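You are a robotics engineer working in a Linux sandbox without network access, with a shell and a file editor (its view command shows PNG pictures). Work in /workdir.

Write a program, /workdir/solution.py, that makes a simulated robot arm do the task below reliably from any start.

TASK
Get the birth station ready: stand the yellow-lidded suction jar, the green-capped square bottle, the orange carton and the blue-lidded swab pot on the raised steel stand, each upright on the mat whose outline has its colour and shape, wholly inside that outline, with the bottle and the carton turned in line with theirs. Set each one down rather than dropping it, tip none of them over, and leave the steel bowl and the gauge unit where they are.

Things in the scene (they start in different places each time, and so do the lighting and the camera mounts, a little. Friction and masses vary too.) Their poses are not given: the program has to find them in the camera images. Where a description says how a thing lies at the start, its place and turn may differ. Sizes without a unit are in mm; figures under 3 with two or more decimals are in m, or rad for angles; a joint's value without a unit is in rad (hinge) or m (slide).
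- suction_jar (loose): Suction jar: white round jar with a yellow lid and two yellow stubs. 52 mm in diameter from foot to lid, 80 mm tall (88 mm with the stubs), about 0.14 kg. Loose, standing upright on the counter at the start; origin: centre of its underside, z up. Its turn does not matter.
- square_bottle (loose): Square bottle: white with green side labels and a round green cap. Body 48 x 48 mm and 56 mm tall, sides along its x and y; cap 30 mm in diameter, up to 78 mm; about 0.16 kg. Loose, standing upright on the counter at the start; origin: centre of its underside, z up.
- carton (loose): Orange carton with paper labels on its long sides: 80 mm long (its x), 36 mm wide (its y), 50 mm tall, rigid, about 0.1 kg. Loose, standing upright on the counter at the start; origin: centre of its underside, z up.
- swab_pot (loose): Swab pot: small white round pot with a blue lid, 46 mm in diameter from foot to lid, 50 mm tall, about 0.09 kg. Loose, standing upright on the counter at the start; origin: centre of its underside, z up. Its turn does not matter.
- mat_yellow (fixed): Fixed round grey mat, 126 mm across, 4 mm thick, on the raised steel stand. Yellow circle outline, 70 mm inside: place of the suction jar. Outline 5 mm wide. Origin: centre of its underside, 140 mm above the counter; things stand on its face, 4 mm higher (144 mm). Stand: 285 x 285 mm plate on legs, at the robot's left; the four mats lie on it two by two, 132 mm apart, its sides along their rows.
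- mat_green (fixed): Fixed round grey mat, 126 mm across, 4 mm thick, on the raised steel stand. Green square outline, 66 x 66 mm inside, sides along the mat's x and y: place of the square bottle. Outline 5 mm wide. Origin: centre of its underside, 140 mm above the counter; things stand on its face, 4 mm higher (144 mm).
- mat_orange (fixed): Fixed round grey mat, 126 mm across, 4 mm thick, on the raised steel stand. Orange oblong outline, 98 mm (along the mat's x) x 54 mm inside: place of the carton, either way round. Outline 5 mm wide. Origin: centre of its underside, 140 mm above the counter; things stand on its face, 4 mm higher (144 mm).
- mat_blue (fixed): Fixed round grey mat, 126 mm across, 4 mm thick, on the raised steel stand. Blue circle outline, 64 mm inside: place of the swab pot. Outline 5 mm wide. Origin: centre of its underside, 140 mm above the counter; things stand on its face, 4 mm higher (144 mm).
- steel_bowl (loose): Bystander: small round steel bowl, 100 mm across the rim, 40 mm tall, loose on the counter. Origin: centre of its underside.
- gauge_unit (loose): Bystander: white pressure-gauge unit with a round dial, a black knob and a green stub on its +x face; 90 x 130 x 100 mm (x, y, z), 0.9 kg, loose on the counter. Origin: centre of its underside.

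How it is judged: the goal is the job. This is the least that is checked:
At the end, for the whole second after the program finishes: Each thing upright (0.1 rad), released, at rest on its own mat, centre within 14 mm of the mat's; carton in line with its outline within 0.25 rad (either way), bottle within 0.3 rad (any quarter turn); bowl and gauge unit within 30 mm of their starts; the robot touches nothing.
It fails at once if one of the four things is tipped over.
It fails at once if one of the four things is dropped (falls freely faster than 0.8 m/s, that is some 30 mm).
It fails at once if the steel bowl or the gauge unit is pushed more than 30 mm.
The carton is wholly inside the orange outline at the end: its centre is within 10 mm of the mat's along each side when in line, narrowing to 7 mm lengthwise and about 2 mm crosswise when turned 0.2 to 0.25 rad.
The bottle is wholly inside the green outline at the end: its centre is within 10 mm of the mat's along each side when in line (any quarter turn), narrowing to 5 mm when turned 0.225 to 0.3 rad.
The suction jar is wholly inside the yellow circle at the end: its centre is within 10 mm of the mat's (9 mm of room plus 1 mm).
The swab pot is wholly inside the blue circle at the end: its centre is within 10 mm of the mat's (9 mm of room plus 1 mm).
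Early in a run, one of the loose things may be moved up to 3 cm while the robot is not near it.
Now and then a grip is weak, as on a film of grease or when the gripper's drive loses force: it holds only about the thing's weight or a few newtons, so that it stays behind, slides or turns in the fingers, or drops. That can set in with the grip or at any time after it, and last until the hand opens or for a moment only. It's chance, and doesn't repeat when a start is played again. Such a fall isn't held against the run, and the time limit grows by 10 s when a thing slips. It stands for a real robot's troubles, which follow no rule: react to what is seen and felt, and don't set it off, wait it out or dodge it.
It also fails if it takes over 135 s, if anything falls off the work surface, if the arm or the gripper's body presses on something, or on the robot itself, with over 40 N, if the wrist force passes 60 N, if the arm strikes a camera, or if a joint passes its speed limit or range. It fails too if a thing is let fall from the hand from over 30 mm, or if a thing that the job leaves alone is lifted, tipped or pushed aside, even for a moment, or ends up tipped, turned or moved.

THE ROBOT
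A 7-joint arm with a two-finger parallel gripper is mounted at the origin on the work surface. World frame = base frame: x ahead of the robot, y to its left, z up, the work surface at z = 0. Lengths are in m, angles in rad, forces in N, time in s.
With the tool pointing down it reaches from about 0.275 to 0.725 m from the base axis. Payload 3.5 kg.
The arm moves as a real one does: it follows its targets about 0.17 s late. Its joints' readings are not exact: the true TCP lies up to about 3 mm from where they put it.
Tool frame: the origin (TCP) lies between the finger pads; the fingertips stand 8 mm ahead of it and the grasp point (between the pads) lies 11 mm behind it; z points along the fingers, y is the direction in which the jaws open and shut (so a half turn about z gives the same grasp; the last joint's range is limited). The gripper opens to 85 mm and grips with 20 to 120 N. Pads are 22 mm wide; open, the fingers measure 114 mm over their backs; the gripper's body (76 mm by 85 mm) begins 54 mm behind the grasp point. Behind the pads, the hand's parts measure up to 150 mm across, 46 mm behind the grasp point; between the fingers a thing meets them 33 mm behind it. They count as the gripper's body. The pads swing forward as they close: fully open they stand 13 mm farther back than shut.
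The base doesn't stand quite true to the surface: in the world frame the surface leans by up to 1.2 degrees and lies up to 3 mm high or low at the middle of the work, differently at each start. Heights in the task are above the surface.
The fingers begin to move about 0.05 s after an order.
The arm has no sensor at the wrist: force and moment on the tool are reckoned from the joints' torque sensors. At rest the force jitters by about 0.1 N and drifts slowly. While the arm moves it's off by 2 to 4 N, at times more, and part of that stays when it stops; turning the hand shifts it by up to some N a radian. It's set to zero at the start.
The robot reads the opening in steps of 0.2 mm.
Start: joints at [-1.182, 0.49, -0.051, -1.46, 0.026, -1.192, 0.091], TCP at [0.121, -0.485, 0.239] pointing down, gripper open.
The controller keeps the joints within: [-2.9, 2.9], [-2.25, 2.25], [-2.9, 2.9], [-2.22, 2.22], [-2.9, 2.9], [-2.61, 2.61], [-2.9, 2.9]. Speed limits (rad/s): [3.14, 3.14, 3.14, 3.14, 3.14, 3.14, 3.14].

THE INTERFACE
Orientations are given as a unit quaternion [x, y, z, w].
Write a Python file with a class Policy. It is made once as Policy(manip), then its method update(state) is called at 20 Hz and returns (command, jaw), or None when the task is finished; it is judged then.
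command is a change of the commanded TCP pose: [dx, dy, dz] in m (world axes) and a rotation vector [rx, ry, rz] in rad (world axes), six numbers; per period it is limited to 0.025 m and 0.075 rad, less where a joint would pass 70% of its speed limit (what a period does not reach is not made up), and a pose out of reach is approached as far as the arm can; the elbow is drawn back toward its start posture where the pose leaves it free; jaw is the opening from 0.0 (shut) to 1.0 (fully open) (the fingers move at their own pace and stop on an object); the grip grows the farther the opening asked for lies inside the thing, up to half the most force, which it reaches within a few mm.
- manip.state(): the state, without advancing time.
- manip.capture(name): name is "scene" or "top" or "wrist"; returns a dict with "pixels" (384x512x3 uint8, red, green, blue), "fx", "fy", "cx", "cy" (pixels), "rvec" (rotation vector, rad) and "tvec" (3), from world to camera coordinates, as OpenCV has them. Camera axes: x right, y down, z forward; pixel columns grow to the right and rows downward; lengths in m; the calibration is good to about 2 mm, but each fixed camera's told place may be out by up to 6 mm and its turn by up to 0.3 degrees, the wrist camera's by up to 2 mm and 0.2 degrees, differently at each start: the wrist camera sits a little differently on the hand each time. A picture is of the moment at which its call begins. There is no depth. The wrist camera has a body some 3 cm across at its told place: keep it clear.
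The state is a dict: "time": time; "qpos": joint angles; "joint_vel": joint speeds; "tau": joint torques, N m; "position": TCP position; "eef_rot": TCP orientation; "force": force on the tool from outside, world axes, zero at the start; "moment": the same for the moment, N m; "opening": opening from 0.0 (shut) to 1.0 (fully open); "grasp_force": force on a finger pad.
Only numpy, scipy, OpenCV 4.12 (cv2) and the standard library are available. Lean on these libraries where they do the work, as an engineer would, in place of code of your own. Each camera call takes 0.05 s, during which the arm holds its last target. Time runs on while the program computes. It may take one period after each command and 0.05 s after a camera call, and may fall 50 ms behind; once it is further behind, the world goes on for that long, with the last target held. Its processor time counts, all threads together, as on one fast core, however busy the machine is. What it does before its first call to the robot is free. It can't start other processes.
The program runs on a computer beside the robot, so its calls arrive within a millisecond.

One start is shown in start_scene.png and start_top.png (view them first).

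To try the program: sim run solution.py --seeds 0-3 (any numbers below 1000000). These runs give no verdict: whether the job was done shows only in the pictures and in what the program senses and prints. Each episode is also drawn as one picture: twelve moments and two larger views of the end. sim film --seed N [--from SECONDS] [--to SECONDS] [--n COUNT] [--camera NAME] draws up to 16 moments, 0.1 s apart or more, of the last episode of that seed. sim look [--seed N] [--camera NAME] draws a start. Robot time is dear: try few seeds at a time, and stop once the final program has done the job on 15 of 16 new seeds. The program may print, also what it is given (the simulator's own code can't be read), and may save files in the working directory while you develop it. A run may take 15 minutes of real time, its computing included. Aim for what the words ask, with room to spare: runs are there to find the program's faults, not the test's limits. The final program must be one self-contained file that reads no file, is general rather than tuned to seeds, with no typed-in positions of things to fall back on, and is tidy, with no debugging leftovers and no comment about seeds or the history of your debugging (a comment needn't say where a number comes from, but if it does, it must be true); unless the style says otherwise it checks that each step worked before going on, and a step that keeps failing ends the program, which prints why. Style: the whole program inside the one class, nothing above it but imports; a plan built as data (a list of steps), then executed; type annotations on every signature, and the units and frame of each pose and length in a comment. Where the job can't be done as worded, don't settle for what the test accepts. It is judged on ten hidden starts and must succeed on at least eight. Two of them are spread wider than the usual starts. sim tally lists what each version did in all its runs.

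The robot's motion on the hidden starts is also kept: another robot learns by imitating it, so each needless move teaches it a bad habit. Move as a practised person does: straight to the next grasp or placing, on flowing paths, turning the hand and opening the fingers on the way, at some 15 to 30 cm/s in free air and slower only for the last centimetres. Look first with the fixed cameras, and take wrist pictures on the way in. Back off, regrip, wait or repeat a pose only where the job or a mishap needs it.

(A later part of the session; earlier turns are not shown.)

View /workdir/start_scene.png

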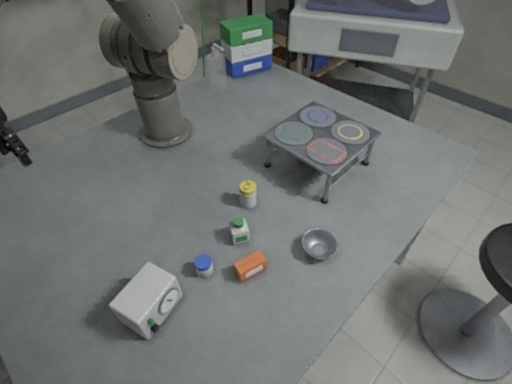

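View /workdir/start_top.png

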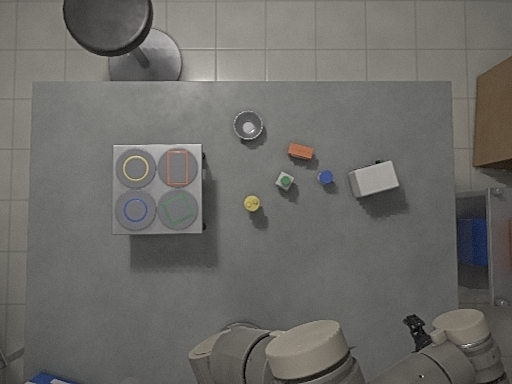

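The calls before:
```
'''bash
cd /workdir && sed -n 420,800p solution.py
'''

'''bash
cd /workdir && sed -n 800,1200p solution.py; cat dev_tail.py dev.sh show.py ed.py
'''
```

```text
            yield
        for turn in (0.0, 0.0, 1.0, -1.0):      # rad: another side, should the hand itself hide it
            if self._recognise(thing, self._look("wrist")):
                self._accept(thing)
                return
            spot = self._glimpse(thing)
            bearing = np.arctan2(spot[1], spot[0])
            radius = np.clip(np.linalg.norm(spot[:2]) - 0.03, 0.38, 0.66)       # m from the base axis
            self.goal = np.array([radius * np.cos(bearing), radius * np.sin(bearing),
                                  0.3 if self._from_stand(*spot[:2]) < 0.15 else 0.17, bearing + turn, 0, 0])
            yield from self._follow(self._route(self.goal, self._hand_spheres(self.jaw),
                                                self._obstacles([thing]), 0.03, 0.0), 0.0)
            yield from self._arrive(0.01)
        raise self.Failed("it cannot be found")

    # ------------------------------------------------------------------ moving

    def _tool(self) -> np.ndarray:
        """The pose of the tool as the joints have it now."""
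        state = self.manip.state()
        pose = self._pose(state["position"])
        pose[:3, :3] = Rotation.from_quat(state["eef_rot"]).as_matrix()
        return pose

    def _opening(self) -> float:
        """The fingers' opening (m)."""
        return self.state["opening"] * self.STROKE

    def _command(self) -> np.ndarray:
        """The change of commanded pose toward the target (m and rad, world axes).

        What the controller fails to make is lost, so the record of the commanded pose is drawn
        toward where the arm's motion shows it to be, but for small errors along the motion.
        """
        now = self.manip.state()["time"]
        times, hands = map(np.array, zip(*self.sent))
        error = self._hand(self._tool()) - hands[np.searchsorted(times, now - self.LAGS) - 1].mean(0)
        doubt = np.repeat([0.008, 0.05], 3)         # m and rad, of the lag model in fast motion
        recent = (hands[-1] - hands[-min(7, len(hands))]) / doubt
        across = error - recent * doubt * (recent @ (error / doubt)) / (recent @ recent + 1)
        hands = hands + 0.12 * across + 0.2 * (error - error.clip(-doubt, doubt))
        change = self.target - hands[-1]
        change /= max(1.0, np.linalg.norm(change[:3]) / 0.0245, np.linalg.norm(change[3:]) / 0.072)
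        self.sent = [(-np.inf, hands[-16:][0]), *zip(times[-15:], hands[-15:]), (now, hands[-1] + change)]
        before, after = self._frames(np.array([hands[-1], hands[-1] + change]))[:, :3, :3]
        return np.r_[change[:3], Rotation.from_matrix(after @ before.T).as_rotvec()]

    def _timing(self, path: np.ndarray, end_speed: float) -> CubicHermiteSpline:
        """The way gone (m) along a path of hands against time (s), within the limits of speed."""
        moves = np.diff(path, axis=0)
        length = np.linalg.norm(moves[:, :3], axis=1) + 1e-6
        heading = moves[:, :3] / length[:, None]
        bend = np.r_[np.linalg.norm(np.diff(heading, axis=0), axis=1), 0] / length + 1e-6
        turn = np.linalg.norm(moves[:, 3:], axis=1) / length + 1e-6
        limit = np.minimum(np.sqrt(self.CORNERING / bend), self.TURN_SPEED / turn).clip(0, self.SPEED)
        speed = np.r_[0.0, np.minimum(limit[1:], limit[:-1]), end_speed]
        for i, step in enumerate(length):
            speed[i + 1] = min(speed[i + 1], np.sqrt(speed[i] ** 2 + 2 * self.SPEED_UP * step))
        for i, step in reversed(list(enumerate(length))):
            speed[i] = min(speed[i], np.sqrt(speed[i + 1] ** 2 + 2 * self.SLOW_DOWN * step))
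        times = np.r_[0.0, np.cumsum(2 * length / (speed[1:] + speed[:-1]))]
        return CubicHermiteSpline(times, np.r_[0.0, np.cumsum(length)], speed)

    def _follow(self, path: np.ndarray, end_speed: float, look: Callable[[float], None] | None = None,
                feel: Callable[[float], None] | None = None) -> Iterator[None]:
        """Moves along a path of hands, bending its end over to self.goal as that is corrected.

        look gets the way left (m) every third period; feel gets the way gone (m) every period.
        """
        timing = self._timing(path, end_speed)
        way, duration = timing(timing.x), timing.x[-1]
        clock, gone, period, bend = 0.0, 0.0, 0, np.zeros(6)
        last = self.manip.state()["time"] - 0.05
        while clock < duration or np.abs(self.goal - self.target).max() > 0.002:
            if clock > 0.6:         # until then the force of gripping or setting down is fading
                yield from self._heed_knock()
            if feel:
                feel(gone)
            if look and period % 3 == 1:
                look(way[-1] - gone)
            now = self.manip.state()["time"]
            lapse, last, period = min(now - last, 0.1), now, period + 1
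            owed = self.goal - path[-1] - bend
            bend += owed * lapse / 0.18
            off_aim = way[-1] - gone < 0.07 and np.linalg.norm(owed[:2]) > 0.005
            clock += lapse * (0.3 if off_aim else 1.0)
            gone = float(timing(min(clock, duration)))
            hand = np.array([np.interp(gone, way, column) for column in path.T])
            self.target = hand + bend * min(1.0, clock / (0.6 * duration))
            yield

    def _heed_knock(self) -> Iterator[None]:
        """Goes back to where the hand just was, and fails, if it has run into something."""
        if np.linalg.norm(self.forces[-1] - np.median(self.forces, axis=0)) > self.KNOCK_FORCE:
            self.target = self.sent[max(0, len(self.sent) - 8)][1]
            for _ in range(8):
                yield
            raise self.Failed("the hand ran into something")

    def _arrive(self, tolerance: float) -> Iterator[None]:
        """Waits for the lagging arm to come within a tolerance (m) of the goal."""
        self.target = self.goal
        for _ in range(30):
            if np.linalg.norm(self.state["position"] - self.goal[:3]) < tolerance:
                return
            yield from self._heed_knock()
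            yield
        raise self.Failed("the arm does not get there")

    def _touch_down(self, feel: Callable[[float], None]) -> Iterator[None]:
        """Lowers the held thing until the surface takes it, then takes the pressure off."""
        floor = self.goal[2] - 2 * self.HOVER       # m, world frame, for the TCP
        while self.state["position"][2] > floor:
            if self.forces[-1][2] - np.median(self.forces, axis=0)[2] > self.TOUCH_FORCE:
                break
            if self.target[2] < floor - 0.01:
                raise self.Failed("the arm does not go down")
            feel(np.inf)
            self.target = self.target - (0, 0, 0.05 * self.TOUCH_SPEED, 0, 0, 0)
            yield
        self.target[2] = self.state["position"][2]

    # ------------------------------------------------------------------ planning

    def _hand_spheres(self, opening: float) -> np.ndarray:
        """Spheres (x, y, z, radius; m, tool frame) that fill the hand at an opening (m)."""
        pad = opening / 2
        tip = np.sqrt(0.0575 ** 2 - (pad - 0.0055) ** 2) - 0.0492       # the pads swing on an arc
        knuckle = (pad + 0.0257, tip - 0.051)
        bars = [  # x, (y, z) of either end, radius, count; each is mirrored in x and in y
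            (0.005, (pad + 0.007, tip - 0.006), (pad + 0.007, tip - 0.032), 0.007, 3),      # finger
            (0.007, (pad + 0.016, tip - 0.043), knuckle, 0.0075, 2),
            (0.007, (pad / 2 + 0.0435, -0.07), (0.061, -0.093), 0.009, 2),      # outer link
            (0.013, (pad + 0.006, tip - 0.047), (pad / 2 + 0.012, -0.07), 0.007, 2),    # inner link
            (0.024, (0.028, -0.077), (0.028, -0.077), 0.012, 1),                # palm
            (0.013, (0.0175, -0.09), (0.0175, -0.16), 0.025, 5),                # body
        ]
        spheres = [(side_x * x, side_y * y, z, radius) for x, one, other, radius, count in bars
                   for y, z in np.linspace(one, other, count) for side_x, side_y in product((-1, 1), repeat=2)]
        spheres += [(0.073, -0.003, -0.136, 0.024), (0.05, 0.0, -0.15, 0.02)]   # camera and its mount
        spheres += [(0.0, 0.0, z, 0.05) for z in (-0.2, -0.235, -0.27)]         # the arm's last link
        return np.array(spheres)

    def _load_spheres(self, thing: Thing, held: np.ndarray) -> np.ndarray:
        """Spheres (x, y, z, radius; m, tool frame) along the edges of the thing as it is held."""
        radius, body = 0.005, thing.body
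        rim = body.grown(-radius).rim(8)[0]
        points = np.vstack([np.c_[rim, np.full(8, z)] for z in (radius, body.top - radius)])
        return np.c_[points @ held[:3, :3].T + held[:3, 3], np.full(len(points), radius)]

    def _obstacles(self, without: Iterable[Thing] = ()) -> list[tuple[Prism, np.ndarray]]:
        """Everything to keep clear of, as prisms with their poses."""
        solids = [(self.COUNTER, self.counter), (self.PLATE, self.stand), (self.BOWL, self.bowl),
                  (self.GAUGE, self.gauge),
                  (self.GAUGE_FITTINGS, self.gauge @ self._pose((self.GAUGE.half_x, 0, 0)))]
        solids += [(self.TRESTLE, self.stand @ self._pose((side * self.TRESTLE_X, 0, 0))) for side in (-1, 1)]
        for thing in self.things:
            if thing not in without:
                solids.append((thing.body, thing.pose))
                if thing.height > thing.body.top:
                    solids.append((self.Prism(0.018, 0.018, thing.body.top, thing.height, True), thing.pose))
        return solids

    def _room(self, tools: np.ndarray, spheres: np.ndarray,
              obstacles: list[tuple[Prism, np.ndarray]]) -> np.ndarray:
        """The gap (m) from the spheres, at each tool pose, to each obstacle (last axis)."""
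        centres = np.c_[spheres[:, :3], np.ones(len(spheres))].T.astype(np.float32)
        radii = spheres[:, 3].astype(np.float32)
        gaps = []
        for prism, pose in obstacles:
            local = np.moveaxis(np.linalg.inv(pose)[:3] @ tools, -2, 0).astype(np.float32)
            x, y, z = (local.reshape(-1, 4) @ centres).reshape(*local.shape[:-1], -1)
            gaps.append((prism.distance(x, y, z) - radii).min(-1))
        return np.stack(gaps, axis=-1)

    def _strain(self, tools: np.ndarray) -> np.ndarray:
        """A cost for tool poses near the ends of the arm's reach or last joint, or a straight wrist."""
        arm = tools[..., :3, 3] - self.WRIST * tools[..., :3, 2] - self.SHOULDER
        span, out = np.linalg.norm(arm, axis=-1), np.linalg.norm(arm[..., :2], axis=-1)
        spare = np.minimum(span - self.REACH[0], self.REACH[1] - span)      # m
        cosine = (span ** 2 + self.FOREARM ** 2 - self.UPPER_ARM ** 2) / (2 * span * self.FOREARM)
        slope = np.arctan2(arm[..., 2], out) - np.arccos(cosine.clip(-1, 1))    # of the forearm, elbow up
        bend = np.arccos(np.cos(slope) * (arm[..., :2] * tools[..., :2, 2]).sum(-1) / out
                         + np.sin(slope) * tools[..., 2, 2])
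        twist = np.abs(self._wrap(np.arctan2(tools[..., 1, 0], tools[..., 0, 0])
                                  - np.arctan2(tools[..., 1, 3], tools[..., 0, 3])))
        return self._squeeze(np.minimum(spare, 0.08 * (bend - 0.2))) + 0.1 * twist ** 2 + 1e3 * (twist > self.TWIST)

    @staticmethod
    def _squeeze(gap: np.ndarray) -> np.ndarray:
        """A cost for a gap (m): none above 20 mm, 1 at 10 mm, steep below 6 mm."""
        return (np.maximum(0.02 - gap, 0) / 0.01) ** 2 + (np.maximum(0.006 - gap, 0) / 0.0015) ** 2

    def _way_in(self, tools: np.ndarray) -> np.ndarray:
        """Each tool pose, and poses behind it along the fingers (a new axis before the matrices)."""
        return tools[..., None, :, :] @ np.array([self._pose((0, 0, -back)) for back in (0, 0.025, 0.05, 0.08)])

    def _room_at(self, hand: np.ndarray, thing: Thing) -> float:
        """The least gap (m) of the open hand to anything above the counter on its way in to a grasp."""
        return float(self._room(self._way_in(self._frames(hand)), self._hand_spheres(self.grasp.opening),
                                self._obstacles([thing])[1:]).min())

    def _choose_grasp(self, thing: Thing, hand: np.ndarray, gone: Iterable[Thing] = (),
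                      tight: bool = True) -> Grasp:
        """The plainest grasp, coming from a hand, that has room both here and at the mat.

        Leaning, shallow and off-centre grasps are tried only if plain ones are cramped, and only
        if tight is set. Things in gone are taken to have been cleared away.
        """
        body, width = thing.body, 2 * thing.body.half_y
        obstacles = self._obstacles([thing, *gone])
        slides = (0.0, -0.015, 0.015) if body.half_x > body.half_y else (0.0,)
        rolls = (0.0,) if body.round else (0.0, -0.12, 0.12, -0.24, 0.24)
        styles = np.array(list(product(0.2 * np.arange(-4, 5), rolls, (0.0, 0.01), slides, (0.013, 0.007))))
        pitch, roll, rise, slide, gap = styles.T
        oddness = (2 * np.abs(pitch) + 0.3 * (pitch != 0) + 20 * np.abs(roll) + 100 * rise
                   + 40 * np.abs(slide) + 0.7 * (gap < 0.01))
        ranked = np.argsort(oddness) if tight else np.flatnonzero(oddness < 0.75)
        turns = np.array([self._pose((0, 0, 0), turn) for turn in body.turns()])
        best = self.grasp._replace(cost=np.inf)
        for i in ranked:
            if oddness[i] + 0.5 > best.cost:
                break
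            height = thing.grip_height + rise[i] + 0.012 * abs(np.sin(pitch[i]))
            grip, squared = (self._frames(np.array([slide[i], 0, height, 0, pitch[i], cant]))
                             @ self._pose((0, 0, self.GRASP_POINT))
                             for cant in (roll[i], 0.0))            # the tool in the thing's frame
            tools = thing.pose @ turns @ grip
            yaws = np.array([self._hand(tool)[3] for tool in tools])
            there = (np.linalg.norm(tools[:, :3, 3] - hand[:3], axis=1) < 0.015) & (np.abs(yaws - hand[3]) < 0.1)
            costs = oddness[i] + self._strain(tools) + 0.2 * np.abs(yaws - hand[3]) - 0.5 * there
            usable = np.flatnonzero((costs < best.cost) & (tools[:, 2, 2] < -0.6))
            if not usable.size:
                continue
            opening = min(width + 2 * gap[i], self.STROKE)
            ways = self._way_in(tools[usable])
            gaps = self._room(ways, self._hand_spheres(opening), obstacles).min(1)
            lifted = self._room(ways[:, 1:], self._load_spheres(thing, np.linalg.inv(grip)), obstacles).min(1)
            costs = costs[usable] + self._squeeze(gaps).sum(1) + self._squeeze(lifted + 0.008).sum(1)
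            costs[gaps.min(1) < 0] = np.inf
            for j in np.argsort(costs)[:3]:
                if costs[j] < best.cost:
                    met, held = np.linalg.inv(turns[usable[j]] @ np.array([grip, squared]))
                    grasp = self.Grasp(met, held, width, opening, 0.0)
                    cost = costs[j] + self._choose_place(thing, grasp, self._hand(tools[usable[j]]))[1]
                    if cost < best.cost:
                        best = grasp._replace(cost=cost)
        if best.cost > 100:
            raise self.Failed("there is no room for the hand round it")
        return best

    def _choose_place(self, thing: Thing, grasp: Grasp, hand: np.ndarray) -> tuple[np.ndarray, float]:
        """The thing's pose on its mat that suits a grasp, coming from a hand, and its cost."""
        places = thing.mat @ np.array([self._pose((0, 0, 0), turn) for turn in thing.body.turns()])
        tools = places @ np.linalg.inv(grasp.held)
        others = [(other.body, other.pose) for other in self.things if other.placed and other is not thing]
        gaps = self._room(tools, self._hand_spheres(grasp.opening),
                          [(self.PLATE, self.stand @ self._pose((0, 0, -0.008))), *others])
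        yaws = np.array([self._hand(tool)[3] for tool in tools])
        costs = (self._squeeze(gaps).sum(1) + self._strain(self._raised(tools, 0.04))
                 + 0.2 * np.abs(yaws - hand[3]))
        return places[np.argmin(costs)], float(costs.min())

    def _plan_carry(self, thing: Thing, place: np.ndarray, lift: float = 0.015) -> None:
        """Plans the path of the held thing, first straight up by lift (m), to just above a pose."""
        self.place = place
        self.goal = self._hand(self._raised(place) @ np.linalg.inv(self.grasp.held))
        spheres = np.vstack([self._hand_spheres(self.grasp.width), self._load_spheres(thing, self.grasp.held)])
        if not lift and np.linalg.norm((self.goal - self.target)[:2]) < 0.015:
            self.path = np.linspace(self.target, self.goal, 40)
        else:
            self.path = self._route(self.goal, spheres, self._obstacles([thing]), lift, 0.012)

    def _nearest_rest(self, thing: Thing, start: np.ndarray) -> np.ndarray:
        """The nearest free upright pose on the counter for the held thing, or else its start pose."""
        pose = self._frames(self.target) @ self.grasp.held
        rests = np.array([self._pose((pose[0, 3] + x, pose[1, 3] + y, self.counter[2, 3]), self._yaw(pose))
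                          for x, y in sorted(product(0.04 * np.arange(-2, 3), repeat=2), key=np.linalg.norm)])
        tools = rests @ np.linalg.inv(self.grasp.held)
        spheres = np.vstack([self._hand_spheres(self.grasp.opening), self._load_spheres(thing, self.grasp.held)])
        gaps = self._room(self._way_in(tools), spheres, self._obstacles([thing])[1:]).min((1, 2))
        free = (gaps > 0.015) & (self._strain(tools) < 2) & (self._from_stand(*rests[:, :2, 3].T) > 0.05)
        nearer = np.linalg.norm(rests[:, :2, 3] - pose[:2, 3], axis=1) < np.linalg.norm((start - pose)[:2, 3])
        return rests[np.argmax(free & nearer)] if np.any(free & nearer) else start

    def _route(self, goal: np.ndarray, spheres: np.ndarray, obstacles: list[tuple[Prism, np.ndarray]],
               leave: float, enter: float) -> np.ndarray:
        """A short smooth arch of hands from the target to a goal that keeps the spheres clear.

        It leaves and enters along the fingers for at least the given lengths (m).
        """
        start, up = self.target, np.array([0.0, 0.0, 1.0])
        out, back = -self._frames(np.array([start, goal]))[:, :3, 2]
        first = start[:3] + out * (leave + 0.15 * np.linalg.norm(out[:2]))
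        final = goal[:3] + back * (enter + 0.15 * np.linalg.norm(back[:2]))
        knots = np.r_[0, 0, np.linspace(0, 1, 5), 1, 1]

        def arch(rise: float, drop: float, count: int) -> np.ndarray:
            corners = [start[:3], first, first + rise * up, final + drop * up, final, goal[:3]]
            points = BSpline(knots, np.array(corners), 2)(np.linspace(0, 1, 200))
            way = np.r_[0, np.cumsum(np.linalg.norm(np.diff(points, axis=0), axis=1) + 1e-9)]
            even = np.linspace(0, way[-1], count)
            begin, end = min(0.3 * way[-1], leave + 0.3 * rise), max(0.7 * way[-1], way[-1] - enter - 0.03)
            share = ((even - begin) / (end - begin)).clip(0, 1)
            share = 0.5 * (share + share * share * (3 - 2 * share))
            return np.c_[np.array([np.interp(even, way, column) for column in points.T]).T,
                         start[3:] + share[:, None] * (goal - start)[3:]]

        def judge(heights: tuple[float, float]) -> tuple[float, float]:
            if heights not in judged:
                path = arch(*heights, 32)
                tools = self._frames(path)
                gaps = self._room(tools, spheres, obstacles)
                length = np.linalg.norm(np.diff(path[:, :3], axis=0), axis=1).sum()
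                risk = (self._squeeze(gaps) + 0.5 * (np.maximum(0.04 - gaps, 0) / 0.02) ** 2).sum(1)
                worst = (gaps - np.minimum(gaps[[0, -1]].min(0), 0)).min()
                judged[heights] = length * (1 + (risk + self._strain(tools).clip(0, 5)).mean()), worst
            return judged[heights]

        judged: dict[tuple[float, float], tuple[float, float]] = {}
        heights = (0.03, 0.06, 0.09, 0.12, 0.16, 0.2, 0.25, 0.3)        # m
        rises = heights if leave else (0.0, *heights)
        rise, drop = 0.0, min(heights, key=lambda height: abs(final[2] + height - 0.3))
        for _ in range(2):
            rise = min(rises, key=lambda height: judge((height, drop)))
            drop = min(heights, key=lambda height: judge((rise, height)))
        if judge((rise, drop))[1] < -0.002:
            raise self.Failed("there is no free path")
        return arch(rise, drop, 120)

    # ------------------------------------------------------------------ keeping track of the scene

    def _look(self, camera: str) -> View:
        """Takes a picture; a wrist picture also renews where the camera sits on the tool."""
        tool = self._tool()
        view = self.View(self.manip.capture(camera))
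        if camera == "wrist":
            self.mount = np.linalg.inv(view.pose) @ tool
        return view

    def _survey(self) -> None:
        """Finds the mats, the stand, the things and the bystanders in the top camera's picture."""
        view = self._look("top")
        centre = np.array(self.SEARCH_CENTRE)
        found: list[np.ndarray] = []        # m, world frame: the mats so far

        def free(x: np.ndarray, y: np.ndarray) -> np.ndarray:
            spacings = [np.hypot(x - place[0], y - place[1]) / self.MAT_SPACING for place in found]
            return np.all([np.hypot(x, y) < 0.85] + [np.abs(each - 1.2) < 0.35 for each in spacings], axis=0)

        for thing in sorted(self.things, key=lambda each: -each.outline.half_x):      # the largest first
            thing.mat, _ = self._search(view, view.lines(thing.hues, 9), thing.outline.grown(0.005),
                                        centre + (0, 0, self.MAT_HEIGHT), self.SEARCH_SPAN, free)
            pixels = self._outline_pixels(view, thing, 0.015)
            if len(pixels) < 30:
                raise self.Failed(f"the outline for the {thing.name} is not seen")
            thing.mat = self._fit_outline(thing, [(view, pixels)], 0.0)
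            found.append(thing.mat[:3, 3])
        places = np.array(found)
        spokes = (places - places.mean(0)) @ (1, 1j, 0)
        if np.abs(np.abs(spokes) - self.MAT_SPACING / np.sqrt(2)).max() > 0.01:
            raise self.Failed("the four outlines are not seen two by two")
        self.stand = self._pose(places.mean(0), np.angle(-np.sum(spokes ** 4)) / 4)

        beside = lambda margin: lambda x, y: (self._from_stand(x, y) > margin) & (np.hypot(x, y) < 0.95)
        self.gauge, _ = self._search(view, view.shade(), self.GAUGE, centre, self.SEARCH_SPAN, beside(0.04))
        self.gauge = self._face_gauge([view, self._look("scene")])
        self.bowl, _ = self._search(view, view.shade(), self.BOWL, centre, self.SEARCH_SPAN, beside(0.0))
        for thing in self.things:
            pose, match = self._spot(view, thing, centre, self.SEARCH_SPAN, beside(-0.02))
            if match < 0.15:
                raise self.Failed(f"the {thing.name} is not seen")
            thing.pose, thing.from_top = pose, pose[:3, 3].copy()

    def _face_gauge(self, views: list[View]) -> np.ndarray:
        """The gauge's pose with x toward its fittings: the side on which the black knob shows."""
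        knob = np.array(list(product((0.05, 0.055, 0.06), np.linspace(-0.05, 0, 17), np.linspace(0.02, 0.07, 9))))

        def speck(view: Policy.View, pose: np.ndarray) -> float:
            if (np.linalg.inv(pose) @ view.pose)[0, 3] < self.GAUGE.half_x:     # that side is hidden
                return 25.0
```

```text
                return 25.0
            specks = cv2.morphologyEx(view.shade(), cv2.MORPH_BLACKHAT, self._disc(11))
            pixels = view.project(knob, pose).astype(np.float32)[None]
            return float(cv2.remap(specks, pixels, None, cv2.INTER_LINEAR).max())

        return max(self.gauge, self.gauge @ self._pose((0, 0, 0), np.pi),
                   key=lambda pose: sum(speck(view, pose) for view in views))

    def _resurvey(self, held: Thing) -> None:
        """Updates whatever has moved on the counter, where the top camera sees it plainly."""
        waiting = [thing for thing in self.things if thing.from_top is not None and thing is not held]
        if not waiting:
            return
        view = self._look("top")
        for thing in waiting:
            pose, match = self._spot(view, thing, thing.from_top, (0.04, 0.04))
            if match > 0.25 and np.linalg.norm(pose[:3, 3] - thing.from_top) > 0.006:
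                thing.from_top, thing.offset = pose[:3, 3].copy(), None
                thing.pose = self._pose(self.offset) @ pose
        for shape, pose in ((self.GAUGE, self.gauge), (self.BOWL, self.bowl)):
            yaws = self._yaw(pose) + (np.zeros(1) if shape.round else np.linspace(-0.2, 0.2, 5))
            found, match = self._scan(view, view.shade(), shape, pose[:3, 3] - self.offset,
                                      (0.04, 0.04), 0.003, yaws)
            found[:3, 3] += self.offset
            if match > (0.45 if shape.round else 0.65) and np.linalg.norm(found[:3, 3] - pose[:3, 3]) > 0.006:
                pose[:] = found

    def _glimpse(self, thing: Thing) -> np.ndarray:
        """Roughly where a fixed camera shows the thing's colour (m, world frame); else where it was last."""
        spots = []
        for camera in ("top", "scene"):
            view = self._look(camera)
            for blob in self._blobs(view, thing, 5):
                high, low = (view.cast(blob.mean(0)[None], level + 0.04)[0]
                             for level in (self.stand[2, 3], self.counter[2, 3]))
                spots.append(high if self._from_stand(*high[:2]) < 0 else low)
        last = thing.pose[:3, 3]
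        spots = [spot for spot in spots if np.linalg.norm((spot - last)[:2]) < 0.4
                 and np.linalg.norm((spot - self.gauge[:3, 3])[:2]) > 0.07]
        return min(spots, key=lambda spot: np.linalg.norm((spot - last)[:2]), default=last)

    def _recognise(self, thing: Thing, view: View) -> bool:
        """Looks for the thing standing anywhere in a wrist picture, on the counter or the stand."""
        best, likeness = None, 0.7
        for blob, level in product(self._blobs(view, thing, 13), (self.counter[2, 3], self.stand[2, 3])):
            x, y, _ = view.cast(blob.mean(0)[None], level + (thing.mark.bottom + thing.mark.top) / 2)[0]
            if level > self.counter[2, 3] and self._from_stand(x, y) > 0:
                continue
            for yaw in (self.target[3],) if thing.mark.round else np.arange(4) * np.pi / 4:
                pose = self._pose((x, y, level), yaw)
                edge = self._mark_edge(view, thing, pose, 0.03)
                if edge is not None:
                    pose, share = self._fit_mark(thing, [(view, edge)], pose, np.eye(3),
                                                 (0.02, 0.02, 0.0005, 0, 0, 0 if thing.mark.round else 0.4))
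                    if share > likeness and abs(pose[2, 3] - level) < 0.012:
                        best, likeness = pose, share
        if best is not None:
            if thing.mark.round and not thing.body.round:
                best[:3, :3] = self._search(view, view.shade(), thing.body, best[:3, 3], (0, 0))[0][:3, :3]
            thing.pose = best
        return best is not None

    def _watch_counter(self, thing: Thing) -> None:
        """Fixes the thing and its neighbours in a wrist picture, and with them the top camera's error."""
        view = self._look("wrist")
        if self._watch_thing(thing, view, 0.06) and not self._over_stand(thing.pose[:3, 3]):
            self.counter[2, 3] = self._lowest(thing)
        others = [other for other in self.things if other is not thing and not other.placed]
        if others:
            other = others[len(thing.sightings) % len(others)]
            other.sightings = other.sightings[-2:]
            self._watch_thing(other, view, 0.05)
        offsets = [each.offset for each in self.things
                   if each.offset is not None and np.linalg.norm(each.offset[:2]) < 0.02]
        if offsets:
            shift = np.median(offsets, axis=0) - self.offset
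            self.offset += shift
            for pose in (self.stand, self.gauge, self.bowl,
                         *(each.mat for each in self.things if not each.mat_sightings),
                         *(other.pose for other in others if other.offset is None)):
                pose[:3, 3] += shift

    def _watch_thing(self, thing: Thing, view: View, slack: float) -> bool:
        """Corrects a resting thing's pose from a wrist picture, if it is seen within slack (m)."""
        edge = self._mark_edge(view, thing, thing.pose, slack)
        if edge is None or np.linalg.norm(view.pose[:3, 3] - thing.pose[:3, 3]) > 0.45:
            return False
        upright = thing.pose[2, 2] > 0.9
        turn = 0 if thing.mark.round and upright else 0.3
        pose, share = self._fit_mark(thing, [(view, edge)], thing.pose, np.eye(3), (0.03, 0.03, 0.002, 0, 0, turn))
        if share < 0.6:
            return False
        moved = np.linalg.norm(pose[:2, 3] - thing.pose[:2, 3]) > 0.01
        kept = [] if moved else thing.sightings[::-2][:3][::-1]
        thing.sightings = ([] if moved else thing.sightings) + [(view, edge)]
        if kept:        # pictures from several places also give its height
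            pose, _ = self._fit_mark(thing, [*kept, (view, edge)], pose, np.eye(3), (0.03, 0.03, 0.005, 0, 0, turn))
        if thing.mark.round and not thing.body.round and upright:
            found, match = self._scan(view, view.shade(), thing.body, pose[:3, 3], (0.003, 0.003), 0.0015,
                                      self._yaw(pose) + np.linspace(-0.3, 0.3, 21))
            if match > 0.4:
                pose[:3, :3] = found[:3, :3]
        thing.pose = pose
        if thing.from_top is not None:
            thing.offset = pose[:3, 3] - thing.from_top
        return True

    def _watch_load(self, thing: Thing, view: View) -> bool:
        """Follows the held thing in a wrist picture; true if it has shifted in the fingers."""
        tool = view.pose @ self.mount
        thing.pose, thing.from_top = tool @ self.grasp.held, None
        edge = self._mark_edge(view, thing, thing.pose, 0.035)
        if edge is None:
            return False
        pose, share = self._fit_mark(thing, [(view, edge)], thing.pose, tool[:3, :3], (0.01, 0.003, 0.01, 0, 0, 0))
        seen = (np.linalg.inv(view.pose) @ pose @ (0, 0, thing.mark.top, 1))[:3]    # m, camera frame
        if self.load_seen is None:
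            if share > 0.7:     # aiming by the camera's own view of the middle cancels its sideways error
                aside = (np.linalg.inv(tool) @ (pose - thing.pose))[1, 3]
                self.grasp = self.grasp._replace(held=self._pose((0, aside, 0)) @ self.grasp.held)
                self.load_seen = seen
            return False
        ray = seen / np.linalg.norm(seen)
        drift = seen - self.load_seen
        if np.linalg.norm(np.cross(drift, ray)) < 0.0025:       # depth alone is too unsure to tell
            return False
        turned, fit = self._fit_mark(thing, [(view, edge)], pose, tool[:3, :3], (0.01, 0.003, 0.01, 0, 0.4, 0))
        if max(share, fit) < 0.7:
            return False
        if fit > 0.7 and turned[:3, 2] @ pose[:3, 2] < np.cos(0.12):
            pose = turned
        self.grasp, self.load_seen = self.grasp._replace(held=np.linalg.inv(tool) @ pose), seen
        return True

    def _watch_mat(self, thing: Thing, view: View) -> None:
        """Corrects the mat's pose from what a wrist picture shows of its outline."""
        pixels = self._outline_pixels(view, thing, 0.008 if thing.mat_sightings[1:] else 0.016)
        if len(pixels) > 150 and view.pose[2, 3] - thing.mat[2, 3] > 0.17:
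            thing.mat_sightings.append((view, pixels[np.linspace(0, len(pixels) - 1, 120).astype(int)]))
            thing.mat = self._fit_outline(thing, thing.mat_sightings[-8:], 0.006)

    # ------------------------------------------------------------------ reading pictures

    def _scan(self, view: View, image: np.ndarray, shape: Prism, centre: np.ndarray,
              span: Iterable[float], cell: float, yaws: np.ndarray,
              allowed: Callable[[np.ndarray, np.ndarray], np.ndarray] | None = None,
              ) -> tuple[np.ndarray, float]:
        """The upright pose at which the top rim of a shape lies best along the edges of an image.

        The origin is tried on a grid of the given cell within span (x, y) of centre (all m, world
        frame). Also returns the match, from 0 (no edges) to about 1 (sharp edges all round).
        """
        border = int(np.hypot(shape.half_x, 0 if shape.round else shape.half_y) / cell) + 3
        steps = np.round(np.asarray(span) / cell).astype(int)
        corner = centre[:2] - (steps + border) * cell
        plane = [[cell, 0, corner[0]], [0, cell, corner[1]], [0, 0, centre[2] + shape.top], [0, 0, 1]]
        flat = cv2.warpPerspective(image, view.matrix @ plane, tuple(2 * (steps + border) + 1),
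                                   flags=cv2.INTER_LINEAR | cv2.WARP_INVERSE_MAP,
                                   borderMode=cv2.BORDER_REPLICATE)
        pixel = np.linalg.norm(view.pose[:3, 3] - centre) / view.lens[0, 0]     # m
        gx, gy = (cv2.Sobel(flat, -1, *order, scale=pixel / cell / 8) for order in ((1, 0), (0, 1)))
        edges = (gx + 1j * gy) ** 2 / (gx * gx + gy * gy + 4)     # twice the angle: either polarity
        rim, normal = shape.rim(128)
        stencils = np.zeros((len(yaws), 2 * border + 1, 2 * border + 1), np.complex64)
        for stencil, yaw in zip(stencils, yaws):
            column, row = border - np.round(self._pose(centre, yaw)[:2, :2] @ rim.T / cell).astype(int)
            np.add.at(stencil, (row, column), np.exp(-2j * (normal + yaw)) / len(rim))
        blur = max(0.6, 0.6 * pixel / cell)
        stencils = gaussian_filter(stencils, (0, blur, blur))
        score = fftconvolve(edges[None], stencils, "valid", axes=(1, 2)).real
        x, y = np.meshgrid(*(c + cell * np.arange(-n, n + 1) for c, n in zip(centre, steps)))
        if allowed is not None:
            score = score * allowed(x, y)
        turn, row, column = np.unravel_index(np.argmax(score), score.shape)
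        return self._pose((x[row, column], y[row, column], centre[2]), yaws[turn]), float(score.max())

    def _search(self, view: View, image: np.ndarray, shape: Prism, centre: np.ndarray,
                span: Iterable[float],
                allowed: Callable[[np.ndarray, np.ndarray], np.ndarray] | None = None,
                ) -> tuple[np.ndarray, float]:
        """A coarse scan over every turn within span of centre (m, world frame), then a fine one."""
        coarse = np.arange(0, max(shape.symmetry, 0.01), np.pi / 12)
        pose, _ = self._scan(view, image, shape, centre, span, 0.005, coarse, allowed)
        fine = self._yaw(pose) + (np.zeros(1) if shape.round else np.linspace(-0.15, 0.15, 11))
        return self._scan(view, image, shape, pose[:3, 3], (0.006, 0.006), 0.0015, fine)

    def _spot(self, view: View, thing: Thing, centre: np.ndarray, span: Iterable[float],
              allowed: Callable[[np.ndarray, np.ndarray], np.ndarray] | None = None,
              ) -> tuple[np.ndarray, float]:
        """The pose of an upright thing within span of centre (m, world frame), and its match."""
        pose, match = self._search(view, view.colour(thing.hues) / 4, thing.mark, centre, span, allowed)
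        if thing.mark.round and not thing.body.round:
            pose[:3, :3] = self._search(view, view.shade(), thing.body, pose[:3, 3], (0, 0))[0][:3, :3]
        return pose, match

    def _blobs(self, view: View, thing: Thing, width: int) -> list[np.ndarray]:
        """The edge pixels of each patch of the thing's colour that is at least a width (pixels) across."""
        solid = cv2.morphologyEx(self._mask(view.colour(thing.hues), 0.3, 4 + 0.12 * view.value),
                                 cv2.MORPH_OPEN, self._disc(width))
        return [edge[:, 0] for edge in cv2.findContours(solid, cv2.RETR_EXTERNAL, cv2.CHAIN_APPROX_NONE)[0]]

    def _mark_edge(self, view: View, thing: Thing, pose: np.ndarray, slack: float) -> np.ndarray | None:
        """Free edge pixels of the blob that is most like the thing's mark within slack (m) of pose."""
        expected = cv2.convexHull(view.project(thing.mark.corners(), pose).astype(np.float32))
        middle = expected.mean((0, 1))
        rows, columns = view.value.shape
        if not (0 < middle[0] < columns and 0 < middle[1] < rows):
            return None
        centre = pose @ (0, 0, thing.mark.top, 1)
        scale = view.lens[0, 0] / np.linalg.norm(centre - view.pose[:, 3])      # pixels per m
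        width = 2 * int(0.004 * scale) + 3          # pixels: wider than an outline's line
        best, least = None, np.inf
        for blob in self._blobs(view, thing, width):
            share = cv2.contourArea(blob) / cv2.contourArea(expected)
            away = np.linalg.norm(blob.mean(0) - middle) / (scale * slack)
            if 0.35 < share < 2 and away < 1 and away + 2 * abs(np.log(share)) < least:
                best, least = blob, away + 2 * abs(np.log(share))
        if best is None:
            return None
        fingers = (view.value < self.DARK) & (view.chroma < 10)
        hidden = cv2.dilate(fingers.astype(np.uint8), np.ones((9, 9), np.uint8),
                            borderType=cv2.BORDER_CONSTANT, borderValue=1)
        free = best[hidden[best[:, 1], best[:, 0]] == 0]
        rim = thing.outline.rim(24)[0]
        line = view.project(np.c_[rim, np.zeros(len(rim))], thing.mat).clip(-5e3, 5e3)
        cv2.polylines(hidden, [line.astype(np.int32)], True, 1, 16)     # an outline may run into the mark
        clear = free[hidden[free[:, 1], free[:, 0]] == 0]
        if len(free) < 0.35 * len(best):
            return None
        free = clear if len(clear) > 0.15 * len(best) else free
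        return free[np.linspace(0, len(free) - 1, 60).astype(int)].astype(float)

    def _fit_mark(self, thing: Thing, sightings: list[tuple[View, np.ndarray]], pose: np.ndarray,
                  axes: np.ndarray, play: Iterable[float]) -> tuple[np.ndarray, float]:
        """Moves a pose until the mark's silhouette lies on the edge pixels seen.

        play is how far the pose may be off: three shifts (m) along the columns of axes (world
        frame), then three turns (rad) about them. Also returns the share of the last picture's
        edge pixels that the silhouette explains.
        """
        play = np.asarray(play)
        corners = thing.mark.corners()
        pivot = (pose @ np.r_[corners.mean(0), 1])[:3]

        def moved(values: np.ndarray) -> np.ndarray:
            change = np.zeros(6)
            change[play > 0] = values[1:] * play[play > 0]
            motion = np.eye(4)
            motion[:3, :3] = cv2.Rodrigues(axes @ change[3:])[0]
            motion[:3, 3] = pivot + axes @ change[:3] - motion[:3, :3] @ pivot
            return motion @ pose

        def misses(view: Policy.View, pixels: np.ndarray, values: np.ndarray) -> np.ndarray:
            points = view.project(corners, moved(values))
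            hull = points[cv2.convexHull(points.astype(np.float32), returnPoints=False)[:, 0]]
            normals = (np.roll(hull, -1, 0) - hull)[:, ::-1] * (1, -1)
            normals /= np.linalg.norm(normals, axis=1, keepdims=True) + 1e-9
            bleed = 0.4 + 0.5 * values[0]       # pixels by which the colour shows past the true edge
            return (pixels @ normals.T - (hull * normals).sum(1)).max(1) - bleed

        def residuals(values: np.ndarray, soft: float) -> np.ndarray:
            errors = np.concatenate([misses(view, pixels, values) for view, pixels in sightings])
            return np.r_[0.5 * soft * np.arcsinh(errors / soft), values]

        values = np.zeros(1 + np.count_nonzero(play))
        for soft in (10.0, 0.7) if len(sightings) == 1 else (0.7,):
            values = least_squares(residuals, values, args=(soft,), method="lm", ftol=1e-3, max_nfev=60).x
        return moved(values), float(np.mean(np.abs(misses(*sightings[-1], values)) < 1.5))

    def _outline_pixels(self, view: View, thing: Thing, slack: float) -> np.ndarray:
        """Pixels of a mat's outline within slack (m) of where it is expected, the thing left out."""
        scale = view.lens[0, 0] / (view.pose[2, 3] - thing.mat[2, 3])       # pixels per m
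        mask = self._mask(view.lines(thing.hues, 2 * int(0.005 * min(scale, 2000)) + 9), 0.5, 4.5)
        for part in (thing.body, thing.mark):
            hull = cv2.convexHull(view.project(part.corners(), thing.pose).clip(-5e3, 5e3).astype(np.int32))
            cv2.fillConvexPoly(mask, hull, 0)
            cv2.polylines(mask, [hull], True, 0, 17)
        pixels = np.argwhere(mask)[:, ::-1].astype(float)
        local = (view.cast(pixels, thing.mat[2, 3]) - thing.mat[:3, 3]) @ thing.mat[:3, :3]
        return pixels[np.abs(thing.outline.rim_distance(local[:, 0], local[:, 1])) < slack]

    def _fit_outline(self, thing: Thing, sightings: list[tuple[View, np.ndarray]], rise: float) -> np.ndarray:
        """The mat's pose that puts its outline on the pixels seen; its height may be off by rise (m)."""
        play = np.array([0.006, 0.006, rise, 0.05])     # m (world axes) and rad
        start = np.r_[thing.mat[:3, 3], self._yaw(thing.mat)]
        focal = sightings[0][0].lens[0, 0]
        eyes = np.vstack([np.tile(view.pose[:3, 3], (len(pixels), 1)) for view, pixels in sightings])
        slopes = np.vstack([view.cast(pixels, view.pose[2, 3] - 1) for view, pixels in sightings]) - eyes

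        def residuals(values: np.ndarray) -> np.ndarray:
            x, y, z, yaw = start + values * play
            drop = eyes[:, 2:] - (z + self.OUTLINE_RISE)
            local = (eyes + slopes * drop - (x, y, z)) @ self._pose((x, y, z), yaw)[:3, :3]
            miss = thing.outline.rim_distance(local[:, 0], local[:, 1]) / drop[:, 0]
            return np.r_[np.arcsinh(miss * focal / 3), values]

        found = start + least_squares(residuals, np.zeros(4), method="lm", ftol=1e-4).x * play
        return self._pose(found[:3], found[3])

    # ------------------------------------------------------------------ geometry

    @staticmethod
    def _mask(strength: np.ndarray, share: float, least: Any) -> np.ndarray:
        """The pixels stronger than a least value and than a share of the strongest nearby."""
        nearby = cv2.dilate(strength, np.ones((7, 7), np.uint8))
        return (strength > np.maximum(share * nearby, least)).astype(np.uint8)

    @staticmethod
    def _disc(width: int) -> np.ndarray:
        """A round structuring element of a width (pixels)."""
        return cv2.getStructuringElement(cv2.MORPH_ELLIPSE, (width, width))

    @staticmethod
    def _pose(position: Iterable[float], yaw: float = 0.0) -> np.ndarray:
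        """The upright pose at a position (m)."""
        pose = np.eye(4)
        pose[:2, :2] = [[np.cos(yaw), -np.sin(yaw)], [np.sin(yaw), np.cos(yaw)]]
        pose[:3, 3] = position
        return pose

    @staticmethod
    def _yaw(pose: np.ndarray) -> float:
        return float(np.arctan2(pose[1, 0], pose[0, 0]))

    @staticmethod
    def _wrap(angle: Any) -> Any:
        return (angle + np.pi) % (2 * np.pi) - np.pi

    @staticmethod
    def _frames(hands: np.ndarray) -> np.ndarray:
        """The tool pose of a hand, or of each of several."""
        poses = np.zeros((*hands.shape[:-1], 4, 4))
        poses[..., :3, :3] = Rotation.from_euler("ZYX", hands[..., 3:] + (0, 0, np.pi)).as_matrix()
        poses[..., :3, 3], poses[..., 3, 3] = hands[..., :3], 1
        return poses

    def _hand(self, tool: np.ndarray) -> np.ndarray:
        """The hand of a tool pose, its yaw within half a turn of the arm's direction."""
        bearing = np.arctan2(tool[1, 3], tool[0, 3])
        yaw = bearing + self._wrap(self._yaw(tool) - bearing)
        return np.r_[tool[:3, 3], yaw, -np.arcsin(tool[2, 0].clip(-1, 1)), np.arctan2(-tool[2, 1], -tool[2, 2])]

    def _raised(self, pose: np.ndarray, height: float = HOVER) -> np.ndarray:
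        """A pose, or several, moved up by a height (m)."""
        return self._pose((0, 0, height)) @ pose

    def _lowest(self, thing: Thing) -> float:
        """The height (m, world frame) of the thing's lowest point."""
        return float((thing.body.corners() @ thing.pose[2, :3]).min() + thing.pose[2, 3])

    def _from_stand(self, x: Any, y: Any) -> Any:
        """How far (m) places in the world frame lie outside the stand's plate, seen from above."""
        local = ((x - self.stand[0, 3]) + 1j * (y - self.stand[1, 3])) * np.exp(-1j * self._yaw(self.stand))
        return self.PLATE.rim_distance(local.real, local.imag)

    def _over_stand(self, place: np.ndarray) -> bool:
        """Whether a place (m, world frame) is above the stand's plate or about to be."""
        return bool(self._from_stand(place[0], place[1]) < 0.04 and place[2] > self.stand[2, 3] - 0.02)


import os as _os, pickle as _pk, time as _tm
_Base = Policy
class Policy(_Base):
    def __init__(self, manip):
        self.dir = f'/workdir/runs/{_tm.time_ns()}'; _os.makedirs(self.dir); print(self.dir)
        self.n = 0; self.tag = 'start'; outer = self; self.f = open(self.dir + '/log.pkl', 'wb')
        class M:
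            def state(s): return manip.state()
            def capture(s, c):
                st = manip.state(); sh = manip.capture(c); outer.n += 1
                _pk.dump((outer.tag, c, st, sh), open(f'{outer.dir}/{outer.n:04d}.pkl', 'wb')); return sh
        super().__init__(M())
    def _steps(self, thing):
        def wrap(a):
            def g(t):
                self.tag = t.name.split()[-1] + a.__name__
                yield from a(t)
                if a.__name__ in ('_grip','_carry','_inspect'):
                    e=np.linalg.inv(t.mat)@t.pose
                    print(f"   {self.state['time']:.2f} {self.tag} hand", np.round(self.target, 3), 'cost %.1f'%self.grasp.cost, 'held', np.round(self.grasp.held[:3,3]*1e3,1), 'n', len(t.sightings), len(t.mat_sightings), 'dz %.1f'%(1e3*(self.state['position'][2]-self.goal[2])+6) if a.__name__=='_carry' else ('err',np.round(e[:3,3]*1e3,1),round(float(np.degrees((self._yaw(e)+.785)%1.571-.785)),1)) if a.__name__=='_inspect' else ('off',np.round(self.offset*1e3,1)))
            return g
        return [self.Step(wrap(s.action), s.thing) for s in super()._steps(thing)]
    def _find(self, t):
        self.tag = 'find'; yield from super()._find(t); print('   found', np.round(t.pose[:3,3],3), np.round(t.pose[:3,2],2))
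    def update(self, state):
        r = super().update(state)
        _pk.dump((self.tag, state, self.target.copy(), self.goal.copy(), self.jaw, self.n, r), self.f); self.f.flush()
        return r
cd /workdir; cat solution.py dev_tail.py > dev.py; sim run dev.py --seeds $1
import sys,pickle,glob,numpy as np,cv2
np.set_printoptions(precision=1,suppress=True,linewidth=200)
def load(d):
    f=open(d+'/log.pkl','rb'); L=[]
    while True:
        try: L.append(pickle.load(f))
        except EOFError: return L
def run(k): return glob.glob('/workdir/runs/*'+k)[0]
if __name__=='__main__':
    d=run(sys.argv[1]); a,b=map(float,sys.argv[2:4])
    if len(sys.argv)==4:
        for tag,st,t,g,j,n,r in load(d):
            if a<=st['time']<=b: print(tag,'%.2f'%st['time'],n,t[:3]*1e3,st['position']*1e3,st['force'],'%.1f %.1f %.1f'%(j*1e3,st['opening']*85,st['grasp_force']))
    else:
        P=[(f[-8:-4],)+pickle.load(open(f,'rb')) for f in sorted(glob.glob(d+'/0*.pkl'))]; P=[p for p in P if a<=p[3]['time']<=b]
        P=[P[i] for i in np.unique(np.linspace(0,len(P)-1,int(sys.argv[4])).astype(int))]; ims=[]
        for n,tag,c,st,sh in P:
            m=sh['pixels'][...,::-1].copy(); cv2.putText(m,f"{n} {tag} {st['time']:.2f}",(2,14),0,.5,(0,0,255)); ims.append(m)
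        while len(ims)%4: ims.append(ims[0]*0)
        cv2.imwrite('/workdir/z.png',np.vstack([np.hstack(ims[i:i+4]) for i in range(0,len(ims),4)]))
s=open('/workdir/solution.py').read()
def rep(a,b):
    global s
    assert s.count(a)==1,(s.count(a),a)
    s=s.replace(a,b)
def between(a,b,new):
    global s
    assert s.count(a)==1,(s.count(a),a)
    i=s.index(a); j=s.index(b,i); s=s[:i]+new+s[j:]
def save(): open('/workdir/solution.py','w').write(s)
```

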